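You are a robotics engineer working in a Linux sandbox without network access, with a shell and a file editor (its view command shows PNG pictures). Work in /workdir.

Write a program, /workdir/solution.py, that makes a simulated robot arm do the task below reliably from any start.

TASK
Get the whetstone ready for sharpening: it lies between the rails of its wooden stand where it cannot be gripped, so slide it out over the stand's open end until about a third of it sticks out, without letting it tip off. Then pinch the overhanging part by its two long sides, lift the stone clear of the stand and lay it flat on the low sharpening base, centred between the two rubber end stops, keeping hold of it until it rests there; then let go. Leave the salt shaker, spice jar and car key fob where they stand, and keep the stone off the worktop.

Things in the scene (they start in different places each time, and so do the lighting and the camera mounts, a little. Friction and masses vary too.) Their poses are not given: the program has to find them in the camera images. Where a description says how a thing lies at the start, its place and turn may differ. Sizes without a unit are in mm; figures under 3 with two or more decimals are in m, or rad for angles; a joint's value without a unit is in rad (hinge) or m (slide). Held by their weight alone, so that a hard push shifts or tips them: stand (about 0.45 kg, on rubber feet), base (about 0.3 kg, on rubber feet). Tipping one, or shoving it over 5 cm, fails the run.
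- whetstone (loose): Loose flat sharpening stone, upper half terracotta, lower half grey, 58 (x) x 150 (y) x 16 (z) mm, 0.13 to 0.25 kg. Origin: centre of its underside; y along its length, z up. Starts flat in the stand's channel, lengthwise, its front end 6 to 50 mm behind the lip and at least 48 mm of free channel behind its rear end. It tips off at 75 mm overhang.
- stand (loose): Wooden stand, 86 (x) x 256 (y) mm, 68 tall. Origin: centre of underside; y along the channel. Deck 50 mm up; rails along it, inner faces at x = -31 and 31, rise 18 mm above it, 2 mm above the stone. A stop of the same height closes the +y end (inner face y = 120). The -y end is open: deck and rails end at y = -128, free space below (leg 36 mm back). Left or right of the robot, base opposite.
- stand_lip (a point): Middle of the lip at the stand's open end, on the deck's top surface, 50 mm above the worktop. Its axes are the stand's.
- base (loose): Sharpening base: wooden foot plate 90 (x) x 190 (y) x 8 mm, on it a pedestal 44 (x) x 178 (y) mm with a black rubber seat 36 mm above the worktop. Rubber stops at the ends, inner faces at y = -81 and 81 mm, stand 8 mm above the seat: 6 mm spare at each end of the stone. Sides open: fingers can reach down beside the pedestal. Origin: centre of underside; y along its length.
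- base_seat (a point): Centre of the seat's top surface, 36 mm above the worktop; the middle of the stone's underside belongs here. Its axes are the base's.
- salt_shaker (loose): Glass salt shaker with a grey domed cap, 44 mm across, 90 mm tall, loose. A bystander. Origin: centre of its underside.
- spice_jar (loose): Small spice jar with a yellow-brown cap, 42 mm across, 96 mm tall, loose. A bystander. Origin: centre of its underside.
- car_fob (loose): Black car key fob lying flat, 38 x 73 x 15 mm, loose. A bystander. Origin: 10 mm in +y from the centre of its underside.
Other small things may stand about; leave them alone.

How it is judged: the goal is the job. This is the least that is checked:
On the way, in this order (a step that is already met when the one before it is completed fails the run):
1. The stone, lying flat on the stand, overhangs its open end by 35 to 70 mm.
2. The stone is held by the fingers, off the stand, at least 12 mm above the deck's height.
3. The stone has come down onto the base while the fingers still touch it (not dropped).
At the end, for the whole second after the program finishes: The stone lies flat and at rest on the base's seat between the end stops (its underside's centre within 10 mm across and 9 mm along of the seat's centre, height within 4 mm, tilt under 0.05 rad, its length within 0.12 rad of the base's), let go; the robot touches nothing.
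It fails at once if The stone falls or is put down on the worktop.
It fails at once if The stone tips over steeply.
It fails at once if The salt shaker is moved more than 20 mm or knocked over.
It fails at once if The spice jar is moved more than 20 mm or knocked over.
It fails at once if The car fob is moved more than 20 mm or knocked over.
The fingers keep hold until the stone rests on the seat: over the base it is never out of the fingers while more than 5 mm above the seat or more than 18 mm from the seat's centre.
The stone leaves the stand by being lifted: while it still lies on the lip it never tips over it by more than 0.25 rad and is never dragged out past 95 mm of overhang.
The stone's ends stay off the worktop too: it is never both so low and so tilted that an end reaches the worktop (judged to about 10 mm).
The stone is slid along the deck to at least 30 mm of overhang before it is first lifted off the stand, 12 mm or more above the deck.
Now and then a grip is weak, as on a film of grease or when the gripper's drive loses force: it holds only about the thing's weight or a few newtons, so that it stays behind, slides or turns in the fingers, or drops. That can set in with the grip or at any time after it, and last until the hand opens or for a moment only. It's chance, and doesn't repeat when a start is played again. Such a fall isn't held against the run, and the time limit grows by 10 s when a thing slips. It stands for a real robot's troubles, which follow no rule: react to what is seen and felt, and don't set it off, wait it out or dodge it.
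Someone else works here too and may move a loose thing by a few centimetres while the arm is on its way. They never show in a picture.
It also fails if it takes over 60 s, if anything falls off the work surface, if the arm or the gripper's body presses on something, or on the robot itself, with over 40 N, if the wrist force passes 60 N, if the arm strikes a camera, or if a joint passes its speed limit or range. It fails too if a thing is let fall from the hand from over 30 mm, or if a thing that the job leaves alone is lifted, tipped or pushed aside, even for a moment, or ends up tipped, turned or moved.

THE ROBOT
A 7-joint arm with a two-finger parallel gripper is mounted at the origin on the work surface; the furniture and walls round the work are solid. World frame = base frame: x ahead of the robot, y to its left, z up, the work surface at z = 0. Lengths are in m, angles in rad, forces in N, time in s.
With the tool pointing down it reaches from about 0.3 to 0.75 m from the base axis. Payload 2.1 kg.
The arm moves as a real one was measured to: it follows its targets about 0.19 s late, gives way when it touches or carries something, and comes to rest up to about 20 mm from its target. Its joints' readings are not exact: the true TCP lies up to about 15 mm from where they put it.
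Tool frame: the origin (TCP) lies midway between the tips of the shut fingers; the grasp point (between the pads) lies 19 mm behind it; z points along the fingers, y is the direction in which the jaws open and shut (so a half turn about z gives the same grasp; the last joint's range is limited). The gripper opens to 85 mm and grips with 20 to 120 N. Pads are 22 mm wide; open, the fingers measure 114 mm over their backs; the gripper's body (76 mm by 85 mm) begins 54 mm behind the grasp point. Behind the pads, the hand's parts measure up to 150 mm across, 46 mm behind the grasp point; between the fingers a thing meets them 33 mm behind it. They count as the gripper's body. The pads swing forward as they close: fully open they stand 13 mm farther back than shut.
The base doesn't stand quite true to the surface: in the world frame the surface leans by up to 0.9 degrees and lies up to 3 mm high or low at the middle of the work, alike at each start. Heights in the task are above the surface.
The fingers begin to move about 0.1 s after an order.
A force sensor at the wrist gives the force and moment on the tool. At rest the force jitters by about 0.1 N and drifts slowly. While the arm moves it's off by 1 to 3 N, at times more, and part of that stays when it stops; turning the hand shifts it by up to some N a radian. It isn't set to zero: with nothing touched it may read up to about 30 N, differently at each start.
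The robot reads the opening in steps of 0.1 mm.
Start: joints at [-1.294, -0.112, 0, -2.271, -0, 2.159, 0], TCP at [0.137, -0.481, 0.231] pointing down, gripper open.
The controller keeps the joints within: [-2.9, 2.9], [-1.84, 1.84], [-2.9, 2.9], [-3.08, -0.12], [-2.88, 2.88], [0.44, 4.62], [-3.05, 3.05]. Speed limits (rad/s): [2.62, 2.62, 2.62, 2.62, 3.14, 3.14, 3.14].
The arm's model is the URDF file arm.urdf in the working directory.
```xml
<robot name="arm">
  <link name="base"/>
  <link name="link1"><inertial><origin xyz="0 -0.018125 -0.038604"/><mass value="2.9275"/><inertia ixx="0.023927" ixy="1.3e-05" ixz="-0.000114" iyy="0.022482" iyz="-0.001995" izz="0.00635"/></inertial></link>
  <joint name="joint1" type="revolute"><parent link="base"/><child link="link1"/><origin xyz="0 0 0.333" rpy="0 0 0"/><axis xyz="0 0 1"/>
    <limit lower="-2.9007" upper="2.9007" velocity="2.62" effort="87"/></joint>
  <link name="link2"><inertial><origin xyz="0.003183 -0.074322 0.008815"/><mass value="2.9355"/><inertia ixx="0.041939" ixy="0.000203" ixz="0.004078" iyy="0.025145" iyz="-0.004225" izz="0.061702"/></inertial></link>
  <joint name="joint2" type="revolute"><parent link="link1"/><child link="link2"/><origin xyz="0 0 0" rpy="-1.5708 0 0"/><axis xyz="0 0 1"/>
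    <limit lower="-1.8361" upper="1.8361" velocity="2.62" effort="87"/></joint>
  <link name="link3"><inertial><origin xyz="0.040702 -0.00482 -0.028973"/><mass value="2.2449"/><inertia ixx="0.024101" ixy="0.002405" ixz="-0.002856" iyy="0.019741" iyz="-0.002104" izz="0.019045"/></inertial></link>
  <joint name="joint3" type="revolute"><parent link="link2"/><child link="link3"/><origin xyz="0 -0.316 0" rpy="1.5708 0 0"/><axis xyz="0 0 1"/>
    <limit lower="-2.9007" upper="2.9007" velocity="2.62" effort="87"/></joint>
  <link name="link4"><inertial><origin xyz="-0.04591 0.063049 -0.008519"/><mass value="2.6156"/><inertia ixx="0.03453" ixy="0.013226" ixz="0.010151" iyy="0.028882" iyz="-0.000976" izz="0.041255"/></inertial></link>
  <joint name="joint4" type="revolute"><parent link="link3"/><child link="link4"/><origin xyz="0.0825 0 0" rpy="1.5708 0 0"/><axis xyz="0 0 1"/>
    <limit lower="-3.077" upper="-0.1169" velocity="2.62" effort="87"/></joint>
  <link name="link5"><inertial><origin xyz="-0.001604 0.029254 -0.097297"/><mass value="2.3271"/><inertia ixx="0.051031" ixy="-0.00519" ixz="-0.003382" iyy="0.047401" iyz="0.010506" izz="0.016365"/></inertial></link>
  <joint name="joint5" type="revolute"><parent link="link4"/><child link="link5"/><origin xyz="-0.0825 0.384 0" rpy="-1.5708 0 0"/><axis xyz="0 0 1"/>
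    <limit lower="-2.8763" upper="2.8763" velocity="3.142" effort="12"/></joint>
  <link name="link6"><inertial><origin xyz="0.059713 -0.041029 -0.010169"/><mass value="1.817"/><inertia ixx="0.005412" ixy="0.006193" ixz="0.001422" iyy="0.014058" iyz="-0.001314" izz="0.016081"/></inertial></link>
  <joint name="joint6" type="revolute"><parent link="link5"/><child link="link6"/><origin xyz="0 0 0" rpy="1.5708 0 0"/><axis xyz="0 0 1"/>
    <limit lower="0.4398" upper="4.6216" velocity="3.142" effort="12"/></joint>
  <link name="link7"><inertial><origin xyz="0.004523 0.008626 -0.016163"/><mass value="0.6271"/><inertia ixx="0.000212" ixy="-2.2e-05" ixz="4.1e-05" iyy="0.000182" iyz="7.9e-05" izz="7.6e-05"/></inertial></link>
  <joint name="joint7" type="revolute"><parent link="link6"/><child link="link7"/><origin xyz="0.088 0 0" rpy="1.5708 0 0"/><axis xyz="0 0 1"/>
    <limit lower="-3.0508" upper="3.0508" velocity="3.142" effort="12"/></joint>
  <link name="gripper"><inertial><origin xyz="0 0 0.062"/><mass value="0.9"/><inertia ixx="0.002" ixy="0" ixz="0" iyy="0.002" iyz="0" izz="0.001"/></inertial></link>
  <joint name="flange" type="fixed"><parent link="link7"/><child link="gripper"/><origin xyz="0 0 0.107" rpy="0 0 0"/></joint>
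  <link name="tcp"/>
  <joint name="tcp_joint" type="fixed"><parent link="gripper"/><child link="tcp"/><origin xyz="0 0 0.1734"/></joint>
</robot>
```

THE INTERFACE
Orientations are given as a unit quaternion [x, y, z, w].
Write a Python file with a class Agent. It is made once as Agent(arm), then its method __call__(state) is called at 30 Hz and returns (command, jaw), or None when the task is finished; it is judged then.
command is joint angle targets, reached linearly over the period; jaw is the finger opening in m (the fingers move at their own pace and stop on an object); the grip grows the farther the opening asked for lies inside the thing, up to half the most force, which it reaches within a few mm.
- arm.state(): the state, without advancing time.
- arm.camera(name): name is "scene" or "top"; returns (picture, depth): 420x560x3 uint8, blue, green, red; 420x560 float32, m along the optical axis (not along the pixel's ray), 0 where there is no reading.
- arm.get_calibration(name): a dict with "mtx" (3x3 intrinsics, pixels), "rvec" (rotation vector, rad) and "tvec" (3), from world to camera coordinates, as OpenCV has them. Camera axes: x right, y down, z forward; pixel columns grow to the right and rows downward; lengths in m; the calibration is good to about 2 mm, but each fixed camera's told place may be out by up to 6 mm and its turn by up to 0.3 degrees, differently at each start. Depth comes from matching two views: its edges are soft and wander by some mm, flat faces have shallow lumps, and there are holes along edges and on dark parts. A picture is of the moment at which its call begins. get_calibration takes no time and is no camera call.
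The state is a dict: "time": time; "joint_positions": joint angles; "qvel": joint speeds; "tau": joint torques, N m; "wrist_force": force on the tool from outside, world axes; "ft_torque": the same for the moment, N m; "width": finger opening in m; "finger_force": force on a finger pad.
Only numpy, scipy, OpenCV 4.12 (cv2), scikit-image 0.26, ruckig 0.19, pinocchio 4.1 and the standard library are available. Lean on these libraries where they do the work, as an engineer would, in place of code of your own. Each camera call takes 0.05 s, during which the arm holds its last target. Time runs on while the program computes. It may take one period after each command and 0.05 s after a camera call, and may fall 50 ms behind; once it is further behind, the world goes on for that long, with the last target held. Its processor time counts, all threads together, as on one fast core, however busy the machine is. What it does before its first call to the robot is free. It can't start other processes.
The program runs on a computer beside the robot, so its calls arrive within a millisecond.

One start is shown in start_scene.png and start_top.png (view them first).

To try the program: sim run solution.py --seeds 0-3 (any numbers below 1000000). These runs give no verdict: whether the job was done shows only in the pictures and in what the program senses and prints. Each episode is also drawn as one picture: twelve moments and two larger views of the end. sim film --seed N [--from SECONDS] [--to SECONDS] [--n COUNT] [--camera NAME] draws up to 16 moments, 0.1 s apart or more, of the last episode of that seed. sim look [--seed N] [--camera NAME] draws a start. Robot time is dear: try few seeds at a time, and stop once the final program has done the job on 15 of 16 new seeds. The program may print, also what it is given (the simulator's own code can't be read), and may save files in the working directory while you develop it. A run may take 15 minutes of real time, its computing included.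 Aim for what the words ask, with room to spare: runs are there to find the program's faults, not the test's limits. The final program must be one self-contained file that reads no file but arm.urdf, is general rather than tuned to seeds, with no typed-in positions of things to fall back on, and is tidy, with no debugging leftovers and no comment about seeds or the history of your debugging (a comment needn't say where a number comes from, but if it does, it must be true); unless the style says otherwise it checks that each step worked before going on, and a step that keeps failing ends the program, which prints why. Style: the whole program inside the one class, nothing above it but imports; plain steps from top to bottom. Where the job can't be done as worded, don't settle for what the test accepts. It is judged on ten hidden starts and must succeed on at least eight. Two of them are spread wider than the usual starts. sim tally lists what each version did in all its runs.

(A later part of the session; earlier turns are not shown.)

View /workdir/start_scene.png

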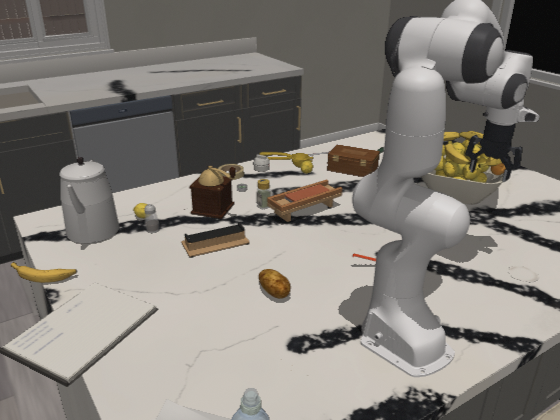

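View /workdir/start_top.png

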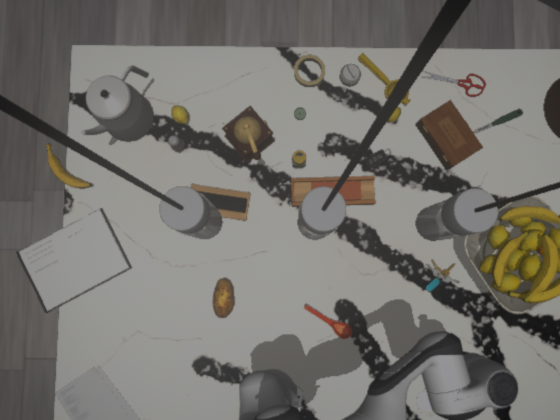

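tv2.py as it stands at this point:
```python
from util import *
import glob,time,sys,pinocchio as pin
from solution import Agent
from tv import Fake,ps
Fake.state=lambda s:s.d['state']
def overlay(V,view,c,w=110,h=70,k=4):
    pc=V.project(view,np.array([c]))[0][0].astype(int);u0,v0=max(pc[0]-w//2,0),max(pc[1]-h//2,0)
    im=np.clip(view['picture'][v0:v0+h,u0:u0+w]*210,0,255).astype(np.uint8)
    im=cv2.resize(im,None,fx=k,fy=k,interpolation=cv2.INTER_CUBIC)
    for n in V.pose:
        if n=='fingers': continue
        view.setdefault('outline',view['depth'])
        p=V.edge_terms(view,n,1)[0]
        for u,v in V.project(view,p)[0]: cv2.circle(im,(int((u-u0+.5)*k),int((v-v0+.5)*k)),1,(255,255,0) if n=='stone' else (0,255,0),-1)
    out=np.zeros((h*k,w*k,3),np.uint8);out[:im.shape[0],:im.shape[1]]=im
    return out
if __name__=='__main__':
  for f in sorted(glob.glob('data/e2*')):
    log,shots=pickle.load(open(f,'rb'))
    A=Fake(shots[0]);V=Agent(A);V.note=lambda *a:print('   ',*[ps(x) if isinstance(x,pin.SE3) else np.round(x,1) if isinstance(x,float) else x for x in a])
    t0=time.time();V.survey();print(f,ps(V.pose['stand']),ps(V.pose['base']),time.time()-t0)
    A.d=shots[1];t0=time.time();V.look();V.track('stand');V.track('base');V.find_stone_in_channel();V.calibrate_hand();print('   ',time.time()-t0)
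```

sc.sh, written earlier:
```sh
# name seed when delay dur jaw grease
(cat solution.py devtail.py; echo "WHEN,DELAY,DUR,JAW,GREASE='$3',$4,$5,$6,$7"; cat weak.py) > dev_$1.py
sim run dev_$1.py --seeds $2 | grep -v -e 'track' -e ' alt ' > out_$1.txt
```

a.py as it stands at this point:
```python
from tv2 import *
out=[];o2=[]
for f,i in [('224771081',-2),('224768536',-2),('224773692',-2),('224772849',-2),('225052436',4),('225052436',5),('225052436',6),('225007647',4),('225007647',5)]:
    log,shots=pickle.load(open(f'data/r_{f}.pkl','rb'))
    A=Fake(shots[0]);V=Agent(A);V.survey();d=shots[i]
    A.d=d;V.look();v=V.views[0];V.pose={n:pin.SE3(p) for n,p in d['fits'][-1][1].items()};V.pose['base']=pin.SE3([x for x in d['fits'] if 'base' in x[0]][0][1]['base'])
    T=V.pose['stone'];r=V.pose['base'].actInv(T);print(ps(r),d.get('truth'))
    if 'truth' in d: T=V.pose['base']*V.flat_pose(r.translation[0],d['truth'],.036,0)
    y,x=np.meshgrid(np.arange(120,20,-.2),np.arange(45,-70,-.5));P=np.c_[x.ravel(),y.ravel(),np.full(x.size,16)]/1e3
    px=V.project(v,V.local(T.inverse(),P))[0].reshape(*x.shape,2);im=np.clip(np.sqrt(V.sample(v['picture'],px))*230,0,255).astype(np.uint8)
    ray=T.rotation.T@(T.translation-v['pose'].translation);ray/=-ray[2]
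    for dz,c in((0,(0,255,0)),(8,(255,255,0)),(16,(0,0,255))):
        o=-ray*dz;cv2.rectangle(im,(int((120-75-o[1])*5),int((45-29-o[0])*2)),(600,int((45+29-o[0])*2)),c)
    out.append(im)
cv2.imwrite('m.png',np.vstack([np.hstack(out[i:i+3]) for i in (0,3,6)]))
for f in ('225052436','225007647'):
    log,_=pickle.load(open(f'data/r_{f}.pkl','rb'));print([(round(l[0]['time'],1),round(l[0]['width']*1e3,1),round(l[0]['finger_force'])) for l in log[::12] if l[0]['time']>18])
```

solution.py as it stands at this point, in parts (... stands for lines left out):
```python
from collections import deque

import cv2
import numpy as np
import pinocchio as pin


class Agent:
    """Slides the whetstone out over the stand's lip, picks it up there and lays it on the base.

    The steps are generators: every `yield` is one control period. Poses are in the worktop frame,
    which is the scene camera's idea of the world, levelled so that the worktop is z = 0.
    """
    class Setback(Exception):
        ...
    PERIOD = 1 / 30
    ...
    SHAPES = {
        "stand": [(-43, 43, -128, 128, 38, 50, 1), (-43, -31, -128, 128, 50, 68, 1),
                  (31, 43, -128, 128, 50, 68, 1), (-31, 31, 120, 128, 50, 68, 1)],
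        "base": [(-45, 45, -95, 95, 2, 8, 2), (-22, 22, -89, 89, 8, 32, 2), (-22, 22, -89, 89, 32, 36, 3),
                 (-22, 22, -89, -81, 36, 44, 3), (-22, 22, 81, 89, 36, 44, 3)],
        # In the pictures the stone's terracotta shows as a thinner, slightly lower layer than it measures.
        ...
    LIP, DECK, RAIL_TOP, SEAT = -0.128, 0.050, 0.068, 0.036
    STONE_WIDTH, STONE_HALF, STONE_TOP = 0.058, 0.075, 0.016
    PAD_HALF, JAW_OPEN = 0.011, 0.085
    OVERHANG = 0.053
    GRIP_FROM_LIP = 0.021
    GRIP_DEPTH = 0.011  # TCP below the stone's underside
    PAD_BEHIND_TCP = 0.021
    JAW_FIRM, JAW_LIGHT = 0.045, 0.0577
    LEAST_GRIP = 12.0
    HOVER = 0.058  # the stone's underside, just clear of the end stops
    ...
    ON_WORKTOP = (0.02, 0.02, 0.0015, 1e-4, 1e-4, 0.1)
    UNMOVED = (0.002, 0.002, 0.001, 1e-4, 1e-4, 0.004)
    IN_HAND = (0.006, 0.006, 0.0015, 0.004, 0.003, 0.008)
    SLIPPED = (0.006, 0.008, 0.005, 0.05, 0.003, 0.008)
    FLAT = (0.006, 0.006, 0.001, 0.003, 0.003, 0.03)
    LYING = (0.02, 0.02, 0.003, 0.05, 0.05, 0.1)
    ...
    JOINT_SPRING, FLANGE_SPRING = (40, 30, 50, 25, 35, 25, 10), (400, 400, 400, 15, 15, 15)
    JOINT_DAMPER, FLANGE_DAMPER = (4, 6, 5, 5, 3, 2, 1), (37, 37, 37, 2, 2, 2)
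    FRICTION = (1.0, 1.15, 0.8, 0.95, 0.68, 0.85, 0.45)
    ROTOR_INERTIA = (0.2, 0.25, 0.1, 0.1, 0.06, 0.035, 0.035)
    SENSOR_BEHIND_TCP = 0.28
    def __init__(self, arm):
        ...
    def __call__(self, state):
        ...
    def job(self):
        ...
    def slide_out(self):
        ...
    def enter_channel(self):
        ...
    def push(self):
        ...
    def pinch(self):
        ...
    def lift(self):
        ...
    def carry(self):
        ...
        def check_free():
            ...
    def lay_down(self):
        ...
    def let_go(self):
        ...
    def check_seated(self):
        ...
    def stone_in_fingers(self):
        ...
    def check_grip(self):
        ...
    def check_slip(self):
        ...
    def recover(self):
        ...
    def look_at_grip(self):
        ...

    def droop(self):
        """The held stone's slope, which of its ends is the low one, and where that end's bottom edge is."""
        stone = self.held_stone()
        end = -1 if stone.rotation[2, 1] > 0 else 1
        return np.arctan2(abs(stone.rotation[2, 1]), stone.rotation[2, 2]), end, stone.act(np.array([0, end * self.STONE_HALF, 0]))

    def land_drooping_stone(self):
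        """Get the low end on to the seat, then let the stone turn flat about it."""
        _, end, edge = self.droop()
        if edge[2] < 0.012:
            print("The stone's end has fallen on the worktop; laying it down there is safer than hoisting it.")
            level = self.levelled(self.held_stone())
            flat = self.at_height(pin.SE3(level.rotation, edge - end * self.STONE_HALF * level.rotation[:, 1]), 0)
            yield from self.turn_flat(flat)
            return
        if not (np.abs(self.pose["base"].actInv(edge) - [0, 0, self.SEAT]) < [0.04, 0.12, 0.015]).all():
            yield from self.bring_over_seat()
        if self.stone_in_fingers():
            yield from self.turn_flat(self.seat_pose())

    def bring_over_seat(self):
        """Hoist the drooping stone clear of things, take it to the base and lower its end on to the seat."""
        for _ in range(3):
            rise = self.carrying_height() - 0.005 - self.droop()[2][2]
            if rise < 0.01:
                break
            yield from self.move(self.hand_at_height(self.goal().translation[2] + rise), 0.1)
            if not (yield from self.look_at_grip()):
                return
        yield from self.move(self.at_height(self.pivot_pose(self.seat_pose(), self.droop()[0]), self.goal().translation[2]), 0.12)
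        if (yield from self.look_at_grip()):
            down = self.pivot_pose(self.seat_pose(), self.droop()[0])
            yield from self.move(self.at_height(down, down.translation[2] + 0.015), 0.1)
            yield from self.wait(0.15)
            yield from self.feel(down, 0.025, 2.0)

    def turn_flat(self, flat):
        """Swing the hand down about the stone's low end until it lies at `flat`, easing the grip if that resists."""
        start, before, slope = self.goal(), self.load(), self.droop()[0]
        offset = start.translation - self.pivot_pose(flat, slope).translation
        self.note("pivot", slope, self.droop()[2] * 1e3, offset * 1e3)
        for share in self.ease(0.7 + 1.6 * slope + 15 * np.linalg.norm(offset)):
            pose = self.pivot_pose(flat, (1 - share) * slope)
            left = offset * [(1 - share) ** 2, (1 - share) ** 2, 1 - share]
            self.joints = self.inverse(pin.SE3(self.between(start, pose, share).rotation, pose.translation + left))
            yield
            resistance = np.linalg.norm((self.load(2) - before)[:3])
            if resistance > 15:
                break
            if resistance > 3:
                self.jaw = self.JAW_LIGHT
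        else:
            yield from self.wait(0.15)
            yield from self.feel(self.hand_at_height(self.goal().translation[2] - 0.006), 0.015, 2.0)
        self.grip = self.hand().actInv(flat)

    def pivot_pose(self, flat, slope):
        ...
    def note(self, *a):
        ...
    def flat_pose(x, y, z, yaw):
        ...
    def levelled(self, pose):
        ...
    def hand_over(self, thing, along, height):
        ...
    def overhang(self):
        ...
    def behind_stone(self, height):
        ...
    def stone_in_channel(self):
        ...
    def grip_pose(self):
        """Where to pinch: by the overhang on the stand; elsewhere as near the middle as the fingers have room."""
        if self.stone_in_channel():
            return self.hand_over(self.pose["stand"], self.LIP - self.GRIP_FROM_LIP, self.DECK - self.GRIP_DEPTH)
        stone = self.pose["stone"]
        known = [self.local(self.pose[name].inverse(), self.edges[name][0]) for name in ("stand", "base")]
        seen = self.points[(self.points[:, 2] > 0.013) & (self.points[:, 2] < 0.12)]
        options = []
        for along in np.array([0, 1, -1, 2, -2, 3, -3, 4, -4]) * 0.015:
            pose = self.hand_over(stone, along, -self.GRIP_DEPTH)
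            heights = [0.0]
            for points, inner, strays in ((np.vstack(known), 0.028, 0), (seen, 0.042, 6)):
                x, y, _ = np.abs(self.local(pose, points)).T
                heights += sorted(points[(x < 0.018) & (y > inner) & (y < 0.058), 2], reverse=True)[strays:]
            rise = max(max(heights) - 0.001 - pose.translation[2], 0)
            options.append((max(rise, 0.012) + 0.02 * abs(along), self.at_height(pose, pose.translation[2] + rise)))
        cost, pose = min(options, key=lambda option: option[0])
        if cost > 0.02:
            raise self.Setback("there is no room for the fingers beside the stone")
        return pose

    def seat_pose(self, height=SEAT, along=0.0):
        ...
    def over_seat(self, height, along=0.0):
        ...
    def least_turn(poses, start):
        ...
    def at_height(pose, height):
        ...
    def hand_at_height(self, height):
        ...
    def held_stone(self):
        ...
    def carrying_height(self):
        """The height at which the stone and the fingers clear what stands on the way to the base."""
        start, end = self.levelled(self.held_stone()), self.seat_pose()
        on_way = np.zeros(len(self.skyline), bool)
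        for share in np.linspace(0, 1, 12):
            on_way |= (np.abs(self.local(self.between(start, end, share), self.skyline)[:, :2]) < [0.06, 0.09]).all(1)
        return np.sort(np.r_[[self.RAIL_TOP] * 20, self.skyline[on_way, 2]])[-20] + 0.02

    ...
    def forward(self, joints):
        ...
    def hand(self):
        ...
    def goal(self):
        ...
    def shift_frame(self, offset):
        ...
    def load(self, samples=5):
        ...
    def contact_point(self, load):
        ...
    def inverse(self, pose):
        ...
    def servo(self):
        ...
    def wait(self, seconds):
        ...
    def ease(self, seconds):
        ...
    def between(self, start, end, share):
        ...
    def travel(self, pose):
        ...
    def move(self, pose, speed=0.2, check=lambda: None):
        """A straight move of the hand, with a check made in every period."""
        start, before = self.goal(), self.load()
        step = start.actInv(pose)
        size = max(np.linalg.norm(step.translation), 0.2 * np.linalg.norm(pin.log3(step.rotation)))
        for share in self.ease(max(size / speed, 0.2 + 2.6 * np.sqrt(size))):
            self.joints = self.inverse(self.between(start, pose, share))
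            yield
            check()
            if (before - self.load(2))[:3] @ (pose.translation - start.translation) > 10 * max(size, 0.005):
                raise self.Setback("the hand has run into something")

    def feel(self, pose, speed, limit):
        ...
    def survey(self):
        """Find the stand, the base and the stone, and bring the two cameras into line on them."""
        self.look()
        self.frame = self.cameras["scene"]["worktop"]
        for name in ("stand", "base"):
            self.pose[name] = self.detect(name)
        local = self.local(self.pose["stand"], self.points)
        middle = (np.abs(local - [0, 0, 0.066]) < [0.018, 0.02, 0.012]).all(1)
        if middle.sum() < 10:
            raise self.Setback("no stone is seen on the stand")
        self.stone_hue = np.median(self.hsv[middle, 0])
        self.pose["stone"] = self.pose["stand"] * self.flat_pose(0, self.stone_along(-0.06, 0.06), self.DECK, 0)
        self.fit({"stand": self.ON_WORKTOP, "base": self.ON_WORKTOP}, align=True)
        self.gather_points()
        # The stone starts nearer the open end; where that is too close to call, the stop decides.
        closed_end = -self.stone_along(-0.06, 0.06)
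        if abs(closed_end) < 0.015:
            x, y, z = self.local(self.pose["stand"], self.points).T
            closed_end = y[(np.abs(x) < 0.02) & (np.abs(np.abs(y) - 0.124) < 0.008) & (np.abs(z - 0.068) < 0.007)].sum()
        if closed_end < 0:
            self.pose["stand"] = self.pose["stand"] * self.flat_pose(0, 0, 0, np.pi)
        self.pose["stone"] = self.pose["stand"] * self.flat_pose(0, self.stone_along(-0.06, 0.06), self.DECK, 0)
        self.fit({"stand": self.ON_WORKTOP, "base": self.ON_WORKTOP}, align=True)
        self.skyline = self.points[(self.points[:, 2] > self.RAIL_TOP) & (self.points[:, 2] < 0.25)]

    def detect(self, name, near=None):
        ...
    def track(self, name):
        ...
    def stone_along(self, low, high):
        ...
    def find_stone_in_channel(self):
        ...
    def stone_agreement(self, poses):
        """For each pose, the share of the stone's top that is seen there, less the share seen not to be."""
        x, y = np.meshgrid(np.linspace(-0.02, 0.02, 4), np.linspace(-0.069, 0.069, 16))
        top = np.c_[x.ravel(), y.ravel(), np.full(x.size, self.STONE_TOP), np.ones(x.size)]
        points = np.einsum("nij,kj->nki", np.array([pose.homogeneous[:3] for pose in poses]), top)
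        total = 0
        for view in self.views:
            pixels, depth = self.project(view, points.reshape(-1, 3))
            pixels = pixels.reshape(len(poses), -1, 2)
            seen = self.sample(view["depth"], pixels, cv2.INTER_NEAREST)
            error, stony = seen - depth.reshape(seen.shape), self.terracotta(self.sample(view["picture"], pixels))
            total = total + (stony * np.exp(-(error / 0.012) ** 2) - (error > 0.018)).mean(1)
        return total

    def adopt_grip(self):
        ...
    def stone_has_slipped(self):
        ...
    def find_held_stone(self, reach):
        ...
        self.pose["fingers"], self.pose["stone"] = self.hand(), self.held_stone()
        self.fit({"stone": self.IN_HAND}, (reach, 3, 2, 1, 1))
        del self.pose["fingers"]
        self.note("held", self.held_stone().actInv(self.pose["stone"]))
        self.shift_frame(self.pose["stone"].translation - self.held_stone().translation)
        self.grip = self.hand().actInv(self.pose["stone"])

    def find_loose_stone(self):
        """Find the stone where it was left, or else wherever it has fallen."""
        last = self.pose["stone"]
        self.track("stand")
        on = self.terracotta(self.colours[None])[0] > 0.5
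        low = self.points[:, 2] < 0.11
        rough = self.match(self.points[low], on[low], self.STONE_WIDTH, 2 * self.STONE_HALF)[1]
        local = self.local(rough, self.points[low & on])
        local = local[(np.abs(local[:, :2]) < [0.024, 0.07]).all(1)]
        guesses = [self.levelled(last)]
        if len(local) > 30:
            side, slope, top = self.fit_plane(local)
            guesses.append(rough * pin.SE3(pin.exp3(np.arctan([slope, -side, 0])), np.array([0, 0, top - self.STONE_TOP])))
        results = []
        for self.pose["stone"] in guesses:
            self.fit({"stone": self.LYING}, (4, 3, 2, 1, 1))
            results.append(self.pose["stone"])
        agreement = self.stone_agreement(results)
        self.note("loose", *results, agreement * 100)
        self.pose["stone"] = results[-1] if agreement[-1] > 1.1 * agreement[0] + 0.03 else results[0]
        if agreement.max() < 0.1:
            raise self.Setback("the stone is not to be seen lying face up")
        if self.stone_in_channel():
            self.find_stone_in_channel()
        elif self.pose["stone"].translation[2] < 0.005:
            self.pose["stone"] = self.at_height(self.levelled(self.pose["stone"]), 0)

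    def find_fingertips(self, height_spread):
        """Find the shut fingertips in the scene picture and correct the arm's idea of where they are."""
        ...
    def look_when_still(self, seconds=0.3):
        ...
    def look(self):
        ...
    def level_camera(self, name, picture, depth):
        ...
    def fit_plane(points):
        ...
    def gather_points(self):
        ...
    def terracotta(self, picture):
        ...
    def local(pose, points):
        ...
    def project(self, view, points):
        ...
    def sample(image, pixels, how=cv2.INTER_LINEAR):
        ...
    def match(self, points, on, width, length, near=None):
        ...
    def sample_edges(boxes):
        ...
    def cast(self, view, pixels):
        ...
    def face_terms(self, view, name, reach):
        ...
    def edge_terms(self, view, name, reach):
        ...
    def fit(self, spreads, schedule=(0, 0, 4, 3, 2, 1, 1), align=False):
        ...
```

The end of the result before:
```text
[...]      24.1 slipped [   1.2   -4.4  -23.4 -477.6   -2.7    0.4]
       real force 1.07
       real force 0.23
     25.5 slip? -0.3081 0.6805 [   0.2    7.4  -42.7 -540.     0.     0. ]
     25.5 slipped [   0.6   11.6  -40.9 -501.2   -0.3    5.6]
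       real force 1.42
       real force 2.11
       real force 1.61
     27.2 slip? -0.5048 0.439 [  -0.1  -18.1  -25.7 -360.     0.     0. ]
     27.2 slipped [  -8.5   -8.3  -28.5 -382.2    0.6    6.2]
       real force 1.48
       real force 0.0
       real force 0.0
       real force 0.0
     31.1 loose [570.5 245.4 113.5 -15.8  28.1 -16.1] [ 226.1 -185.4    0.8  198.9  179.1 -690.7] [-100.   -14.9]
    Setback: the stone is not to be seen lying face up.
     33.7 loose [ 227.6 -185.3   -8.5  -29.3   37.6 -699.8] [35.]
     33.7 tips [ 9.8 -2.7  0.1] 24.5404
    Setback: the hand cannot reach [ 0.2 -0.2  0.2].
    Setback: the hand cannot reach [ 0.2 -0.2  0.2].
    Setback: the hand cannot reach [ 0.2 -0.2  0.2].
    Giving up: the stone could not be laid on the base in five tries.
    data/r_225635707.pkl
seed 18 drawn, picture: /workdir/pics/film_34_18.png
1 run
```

```bash
cd /workdir; python3 - <<'E'
exec(open('ed.py').read())
sub('    def land_drooping_stone','    def turn_flat','''    def land_drooping_stone(self):
        """Lay the stone on the seat if its low end is there or the grip holds again; else where it is."""
        if (np.abs(self.pose["base"].actInv(self.droop()[2]) - [0, 0, self.SEAT]) < [0.05, 0.13, 0.018]).all():
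            yield from self.turn_flat(self.seat_pose())
            return
        holds = self.state["finger_force"] > self.LEAST_GRIP
        if holds:
            slope = self.droop()[0]
            yield from self.move(self.hand_at_height(self.goal().translation[2] + 0.018), 0.05)
            if not (yield from self.look_at_grip()):
                return
            holds = self.droop()[0] < slope + 0.08
        if holds:
            yield from self.bring_to_seat()
        else:
            print("The grip is too weak to carry the stone; laying it down where its end has landed.")
            level, (_, end, edge) = self.levelled(self.held_stone()), self.droop()
            flat = pin.SE3(level.rotation, edge - end * self.STONE_HALF * level.rotation[:, 1])
            yield from self.turn_flat(flat if edge[2] > 0.012 else self.at_height(flat, 0))

    def bring_to_seat(self):
        """Hoist the drooping stone clear of things, take it to the base and land its low end on the seat."""
        height = self.goal().translation[2] + max(self.carrying_height() - 0.005 - self.droop()[2][2], 0)
        yield from self.move(self.hand_at_height(height), 0.1)
        yield from self.move(self.at_height(self.pivot_pose(self.seat_pose(), self.droop()[0]), height), 0.15)
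        if (yield from self.look_at_grip()):
            down = self.pivot_pose(self.seat_pose(), self.droop()[0])
            yield from self.move(self.at_height(down, down.translation[2] + 0.015), 0.1)
            yield from self.wait(0.15)
            yield from self.feel(down, 0.025, 2.0)
            yield from self.turn_flat(self.seat_pose())

''')
rep('''        for share in self.ease(max(size / speed, 0.2 + 2.6 * np.sqrt(size))):''','''        swing = np.abs(self.inverse(pose) - self.joints).max()
        for share in self.ease(max(size / speed, 0.2 + 2.6 * np.sqrt(size), 1.6 * swing)):''')
rep('(stony * np.exp(-(error / 0.012) ** 2) - (error > 0.018))','((1.4 * stony - 0.4) * np.exp(-(error / 0.012) ** 2) - (error > 0.018))')
save()
E
cat > a.py <<'E'
from tv2 import *
rows=[]
for f,ts in (('225703668',(23.3,25.9,28.6)),('225635707',(31.1,33.7)),('225756381',(22.3,)),('225524941',(29.5,))):
    log,shots=pickle.load(open(f'data/r_{f}.pkl','rb'))
    A=Fake(shots[0]);V=Agent(A);V.survey();V.note=lambda *a:print('   ',*[ps(x) if isinstance(x,pin.SE3) else np.round(x,1) if isinstance(x,float) else x for x in a]) if a[0]=='loose' else 0
    for t in ts:
        d=min(shots,key=lambda d:abs(d['state']['time']-t));A.d=d;V.look();V.pose={n:pin.SE3(p) for n,p in d['before'].items()};print(f,t)
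        on=V.terracotta(V.colours[None])[0]>.5;low=V.points[:,2]<.11
        im=np.zeros((200,300,3),np.uint8);c=((np.array([.9,.5])-V.points[:,:2])/.0033).astype(int);k=low&(c>=0).all(1)&(c<[200,300]).all(1);im[c[k,0],c[k,1]]=80;k&=on;im[c[k,0],c[k,1]]=255
        try:V.track('base');V.find_loose_stone()
        except V.Setback as e: print(e)
        rows.append(np.hstack([im,d['scene'][0][0][130:330,130:430]]))
rows.append(rows[0]*0)
cv2.imwrite('m.png',cv2.resize(np.vstack([np.hstack(rows[i:i+2]) for i in (0,2,4,6)]),None,fx=1.5,fy=1.5))
E
python3 a.py
```

View /workdir/m.png

```text
225703668 23.3
    loose [ 511.3 -138.1  106.8   -4.8  -13.7 -109.4] [  763.4    97.6    52.2   326.4  -543.3 -1045.3] [-100.   -13.8]
the stone is not to be seen lying face up
225703668 25.9
    loose [ 777.8  108.2   30.1  291.1  176.3 -979.4] [ 503.7 -135.1   69.2   -6.6 -120.9 -127.9] [ 2.7 51.9]
225703668 28.6
    loose [ 503.4 -134.4   69.6   -1.3 -121.4 -119.9] [ 503.6 -134.8   69.4   -4.9 -121.6 -124.4] [52.4 54. ]
225635707 31.1
    loose [567.8 246.3 114.4 -27.9  21.  -28.6] [ 226.8 -185.2    1.1  201.2  165.4 -696.3] [-100.   -22.5]
the stone is not to be seen lying face up
225635707 33.7
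    loose [ 227.5 -185.3   -8.4  -32.1   40.9 -699.5] [14.9]
225756381 22.3
    loose [ 455.9  -88.7   88.1   23.3    8.4 -184.9] [ 465.5  -65.3   40.6   56.9  -40.6 -108.2] [-115.4   75.5]
225524941 29.5
    loose [389.2 149.5  36.9   3.4 -40.8 239.5] [389.6 149.4  36.8  13.8 -38.  250.5] [84.9 84.4]
```

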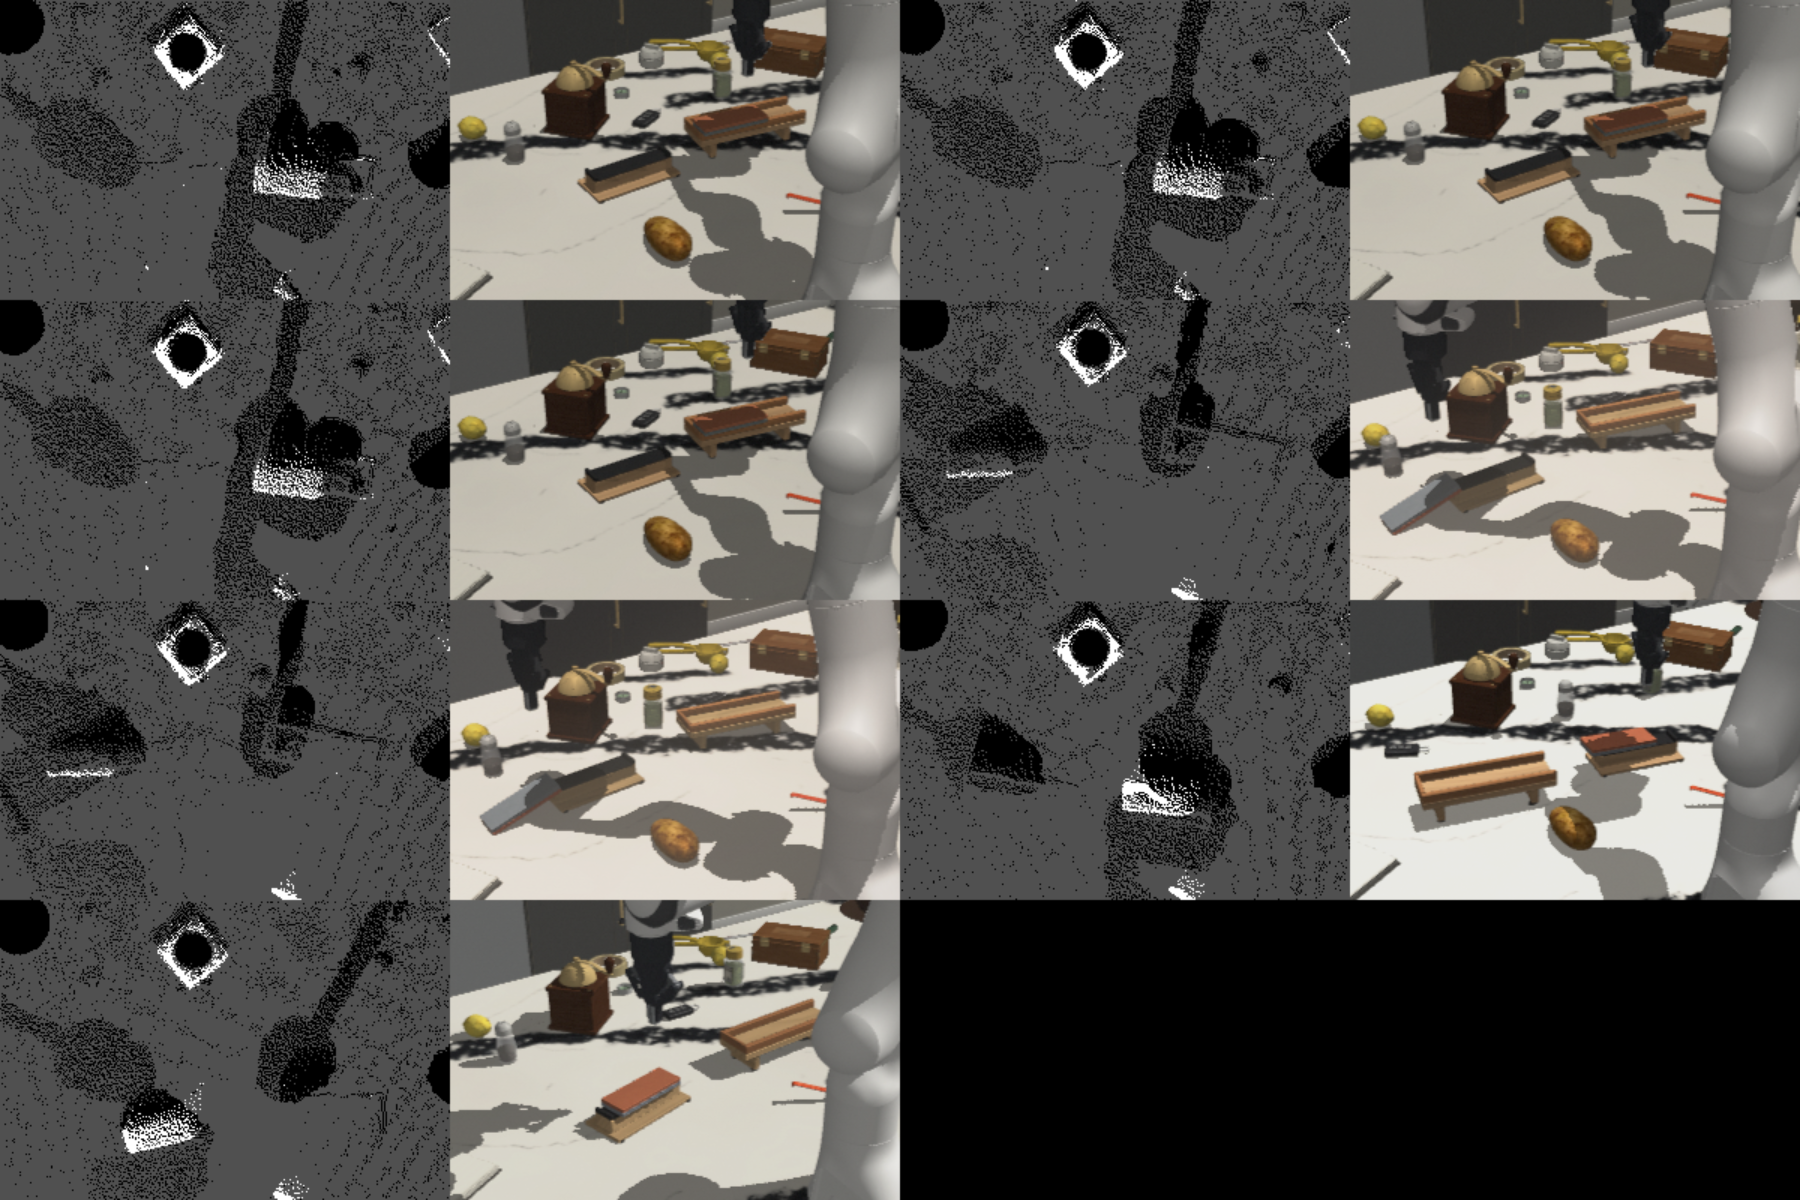

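```bash
cd /workdir; python3 - <<'E'
exec(open('ed.py').read())
rep('import pinocchio as pin\n','import pinocchio as pin\nfrom scipy.spatial import KDTree\n')
rep('''        self.skyline = self.points[(self.points[:, 2] > self.RAIL_TOP) & (self.points[:, 2] < 0.25)]
''','''        others = (self.points[:, 2] > 0.013) & (self.points[:, 2] < 0.25)
        for name in ("stand", "base"):
            size = self.boxes[name][0, [1, 3]] + 0.015
            others &= (np.abs(self.local(self.pose[name], self.points)[:, :2]) > size).any(1)
        self.clutter = self.points[others]
''')
rep('self.skyline','self.clutter')
rep('''        seen = self.points[(self.points[:, 2] > 0.013) & (self.points[:, 2] < 0.12)]
''','')
rep('''for points, inner, strays in ((np.vstack(known), 0.028, 0), (seen, 0.042, 6)):''','''for points, strays in ((np.vstack(known), 0), (self.clutter, 12)):''')
rep('(y > inner)','(y > 0.028)')
sub('    def find_loose_stone','''        if self.stone_in_channel():
            self.find''','''    def find_loose_stone(self):
        """Find the stone where it was left, or else wherever it has fallen."""
        self.track("stand")
        low = self.points[:, 2] < 0.11
        points, on = self.points[low], self.terracotta(self.colours[low][None])[0] > 0.5
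        on[on] = KDTree(self.clutter[:, :2]).query(points[on, :2])[0] > 0.006
        rough = self.match(points, on, self.STONE_WIDTH, 2 * self.STONE_HALF)[1]
        face = self.local(rough, points[on])
        face = face[(np.abs(face[:, :2]) < [0.024, 0.07]).all(1)]
        last = self.levelled(self.pose["stone"])
        guesses, results = [last], []
        if len(face) > 30:
            side, slope, top = self.fit_plane(face)
            guesses.append(rough * pin.SE3(pin.exp3(np.arctan([slope, -side, 0])), np.array([0, 0, top - self.STONE_TOP])))
        for self.pose["stone"] in guesses:
            self.fit({"stone": self.LYING}, (4, 3, 2, 1, 1))
            results.append(self.pose["stone"])
        agreement = self.stone_agreement(results)
        self.note("loose", *results, agreement * 100)
        if agreement.max() < 0.15:
            self.pose["stone"] = last
            raise self.Setback("the stone is not to be seen lying face up")
        self.pose["stone"] = results[-1] if agreement[-1] > 1.1 * agreement[0] + 0.03 else results[0]
''')
save()
E
python3 a.py;  sh sc.sh E 18 lay -.3 99 .012 1; sh sc.sh B 22 carry .7 99 .012 1; sh sc.sh A 23 lift -.3 99 .012 1; tail -n +1 out_[EBA].txt | grep -v 'real f'
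```

```text
225703668 23.3
    loose [ 511.3 -138.1  106.8   -4.8  -13.7 -109.4] [ 501.8 -135.    68.1   -6.8  -37.2 -117.4] [-100.    69.7]
225703668 25.9
    loose [ 777.5  108.8   30.8  301.6  184.5 -978.3] [ 503.6 -135.    69.2   -6.2 -118.8 -130.1] [ 1.5 51.9]
225703668 28.6
    loose [ 503.4 -134.4   69.6   -1.3 -121.4 -119.9] [ 503.5 -134.9   69.5   -7.  -121.3 -129.5] [52.4 53.9]
225635707 31.1
    loose [567.8 246.3 114.4 -27.9  21.  -28.6] [-100.]
the stone is not to be seen lying face up
225635707 33.7
    loose [ 227.4 -186.9   -8.7  -37.6   43.1 -701.4] [12.1]
the stone is not to be seen lying face up
225756381 22.3
    loose [ 455.9  -88.7   88.1   23.3    8.4 -184.9] [ 465.5  -65.3   40.6   56.9  -40.6 -108.2] [-115.4   75.5]
225524941 29.5
    loose [389.2 149.5  36.9   3.4 -40.8 239.5] [389.6 149.4  36.8  13.8 -38.  250.5] [84.9 84.4]
==> out_A.txt <==
seed 23: ran (35.51 s, 1.97 s of it while the program computed)
  peaks (forces smoothed over 0.04 s; joint_speed as a share of its limit): {'wrist_N': 5.7, 'joint_speed': 0.59}; upsets: ['base was moved 27 mm at 2.1 s']
  printed:
      4.8 overhang -26.0
      4.8 tips [-15.7   4.2  -5.2] 6.5642
      7.1 deck True -2.5791
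     10.2 pushed 52.7256
     13.0 overhang 52.0
     16.2 grip 0.0577 19.5497 [-0.5  0.1  1.1  0.   0.1  0.1] [  -43.7    -0.    -10.6  3141.2     0.3 -1570.1]
     17.2 slip? 0.4065 0.6933 [   0.     5.2   -7.6 -120.     0.    -0. ]
     17.2 slipped [   2.9    1.4   -5.  -130.7    0.4    2.1]
    Setback: the stone has slipped in the fingers.
     21.3 loose [ 577.2  159.9   51.1    0.1    5.5 -173.6] [ 576.3  160.2   51.6   -0.6    5.8 -173.1] [65.5 64.2]
     21.3 overhang 50.0
     21.3 tips [0.3 3.6 0.5] 30.5537
     25.3 grip 0.0569 65.0503 [ 0.2  0.   0.1  0.  -0.1 -0. ] [  -46.      0.    -10.5 -3141.6    -0.5 -1571.3]
     26.2 slip? 0.6577 0.6577 [-0.   0.  -1.5  0.   0.  -0. ]
     26.2 carry 0.088
     29.6 slip? 0.6412 0.6412 [-0.   7.  -1.5 -0.   0.   0. ]
     29.6 held [ 3.6  3.7  1.5 -0.3 -0.2  0.6]
     29.6 over base [ 4.   3.9 59.6  0.2  0.7 -4.1]
     31.8 slip? 0.6032 0.6032 [-0.  -7.  -1.5 -0.   0.   0. ]
     31.8 held [-0.2  2.6 -0.3 -1.9  0.6 -0.7]
     31.8 touchdown True 1.5891 -61.348 [0.4 3.  1.5]
     34.1 final [ 1.1  0.1 36.7 -1.9  2.8  4.2] 0.5688
    The stone lies on the base.
    data/r_226099741.pkl
seed 23 drawn, picture: /workdir/pics/film_39_23.png
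1 run

==> out_B.txt <==
seed 22: ran (45.03 s, 2.5 s of it while the program computed)
  peaks (forces smoothed over 0.04 s; joint_speed as a share of its limit): {'wrist_N': 13.84, 'joint_speed': 0.65}
  printed:
      4.5 overhang -34.0
      4.5 tips [-13.1   6.9 -12.6] 4.9214
      6.6 deck True -3.5346
      9.9 pushed 53.0728
     12.7 overhang 53.0
     15.8 grip 0.0572 62.5579 [-0.9 -1.2  2.2 -0.3  0.3  0. ] [  -44.5     0.     -9.5 -3138.9    -0.2 -1570.1]
     16.8 slip? 0.526 0.6126 [  0.   -7.8  -2.6 -60.    0.    0. ]
     16.8 slipped [  2.5  -3.3  -2.9 -29.   -1.6  -3.9]
     16.8 carry 0.088
    Setback: the stone is not between the fingers.
     22.9 loose [542.4 200.5  65.9  -8.4  17.7 216. ] [523.2 163.5  41.5 -48.  -16.9 148. ] [-100.    64.9]
     22.9 tips [ 1.8 -1.9 -0. ] 23.2549
     27.5 grip 0.0577 18.4757 [ 0.8  0.3  1.2  0.1 -0.2  0.1] [    0.2    -0.     -9.8 -3141.6    -2.1 -1569.1]
    Setback: the grip has lost its force.
     31.0 loose [514.2 164.3  42.  -34.1 -53.3 178.4] [514.3 164.2  41.9 -38.7 -53.8 176.3] [71.  68.7]
     31.0 tips [ 2.4 -6.3  2.8] 30.4988
     35.5 grip 0.0567 63.441 [ 1.2 -1.4  2.9 -0.3 -0.3 -0.1] [   -0.      0.     -4.2  3141.     -5.7 -1571.6]
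     36.4 slip? 0.6199 0.6199 [-0.1  0.  -7.2  0.   0.  -0. ]
     36.4 carry 0.088
     39.0 slip? 0.4883 0.6296 [ -0.1   5.9  -1.6 -60.    0.   -0. ]
     39.0 slipped [ -2.    0.8   0.5 -20.9  -0.3   3.9]
     39.0 held [-1.6  1.4 -0.4 -1.8  0.1  4.3]
     39.0 over base [-0.6  1.3 57.3 -2.2  1.6  2.9]
     41.3 slip? 0.6405 0.6405 [-0.1 -0.  -1.2 -0.   0.  -0. ]
     41.3 held [-0.4 -0.8  0.1 -1.  -0.7  4.2]
     41.3 touchdown True 2.7012 96.5967 [ 0.2 -0.9  3.2]
     43.6 final [ 0.2 -1.3 37.9  0.4 -2.1  8.5] 0.853
    The stone lies on the base.
    data/r_226041552.pkl
seed 22 drawn, picture: /workdir/pics/film_38_22.png
1 run

==> out_E.txt <==
seed 18: ran (41.25 s, 2.32 s of it while the program computed)
  peaks (forces smoothed over 0.04 s; joint_speed as a share of its limit): {'wrist_N': 8.14, 'joint_speed': 0.62}; upsets: ['base was moved 35 mm at 18.5 s']
  printed:
      4.3 overhang -19.0
      4.3 tips [ -3.2   3.1 -10.5] 6.4391
      6.6 deck True -1.847
      9.5 pushed 52.7233
     12.4 overhang 47.0
     15.6 grip 0.057 63.4629 [-0.4 -0.6  1.  -0.1  0.1  0. ] [  -48.8    -0.    -10.4  3141.4    -1.1 -1569.7]
     16.5 slip? 0.5617 0.5617 [ 0.   7.  -1.4 -0.   0.   0. ]
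     16.5 carry 0.088
     20.5 slip? 0.5568 0.5735 [  0.   -0.4   1.6 -60.    0.    0. ]
     20.5 held [-4.6 -7.5  1.9  0.3 -1.3  1.9]
     20.5 over base [-41.  -23.3  62.7  -1.2  -0.6 -15.7]
     21.9 slip? 0.4736 0.6857 [  -0.    11.4  -14.8 -120.     0.    -0. ]
     21.9 slipped [  -0.7   -2.4  -11.9 -104.4   -1.3    2.1]
    Setback: the stone has slipped in the fingers.
     22.7 slip? 0.6553 0.6553 [-0.1  7.  -0.5  0.   0.  -0. ]
     22.7 pivot 0.103 [553.4 239.9  37.9] [ 3.6 -3.2  0.4]
     27.2 loose [556.8 164.6  37.2  -1.  -56.8  58.3] [557.4 165.9  36.8  20.1 -51.   75.7] [70.4 76.7]
     27.2 tips [2.6 7.7 2.1] 15.4169
     31.8 grip 0.0569 62.8892 [-0.3 -2.   3.4 -0.4  0.   0.1] [    0.3    -0.     -8.9  3140.8    -3.1 -1571.2]
     32.8 slip? 0.5004 0.5004 [-0.   7.   0.1  0.   0.  -0. ]
     32.8 carry 0.088
     35.3 slip? 0.4909 0.4909 [-0.   7.   0.1  0.   0.  -0. ]
     35.3 held [-2.7  3.1  0.9  3.2 -0.4  8.3]
     35.3 over base [-3.3  2.8 59.4  2.   0.5 11.5]
     37.6 slip? 0.5641 0.5786 [-0.   1.1 -5.9 60.  -0.  -0. ]
     37.6 held [-0.6  0.   0.9 -0.3 -0.8  4.9]
     37.6 touchdown True 1.2695 10.1065 [-1.1 -0.9  3.5]
     39.8 final [-1.3 -0.8 37.4  2.8 -4.3 11.3] 0.6127
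    The stone lies on the base.
    data/r_225957068.pkl
seed 18 drawn, picture: /workdir/pics/film_37_18.png
1 run
```

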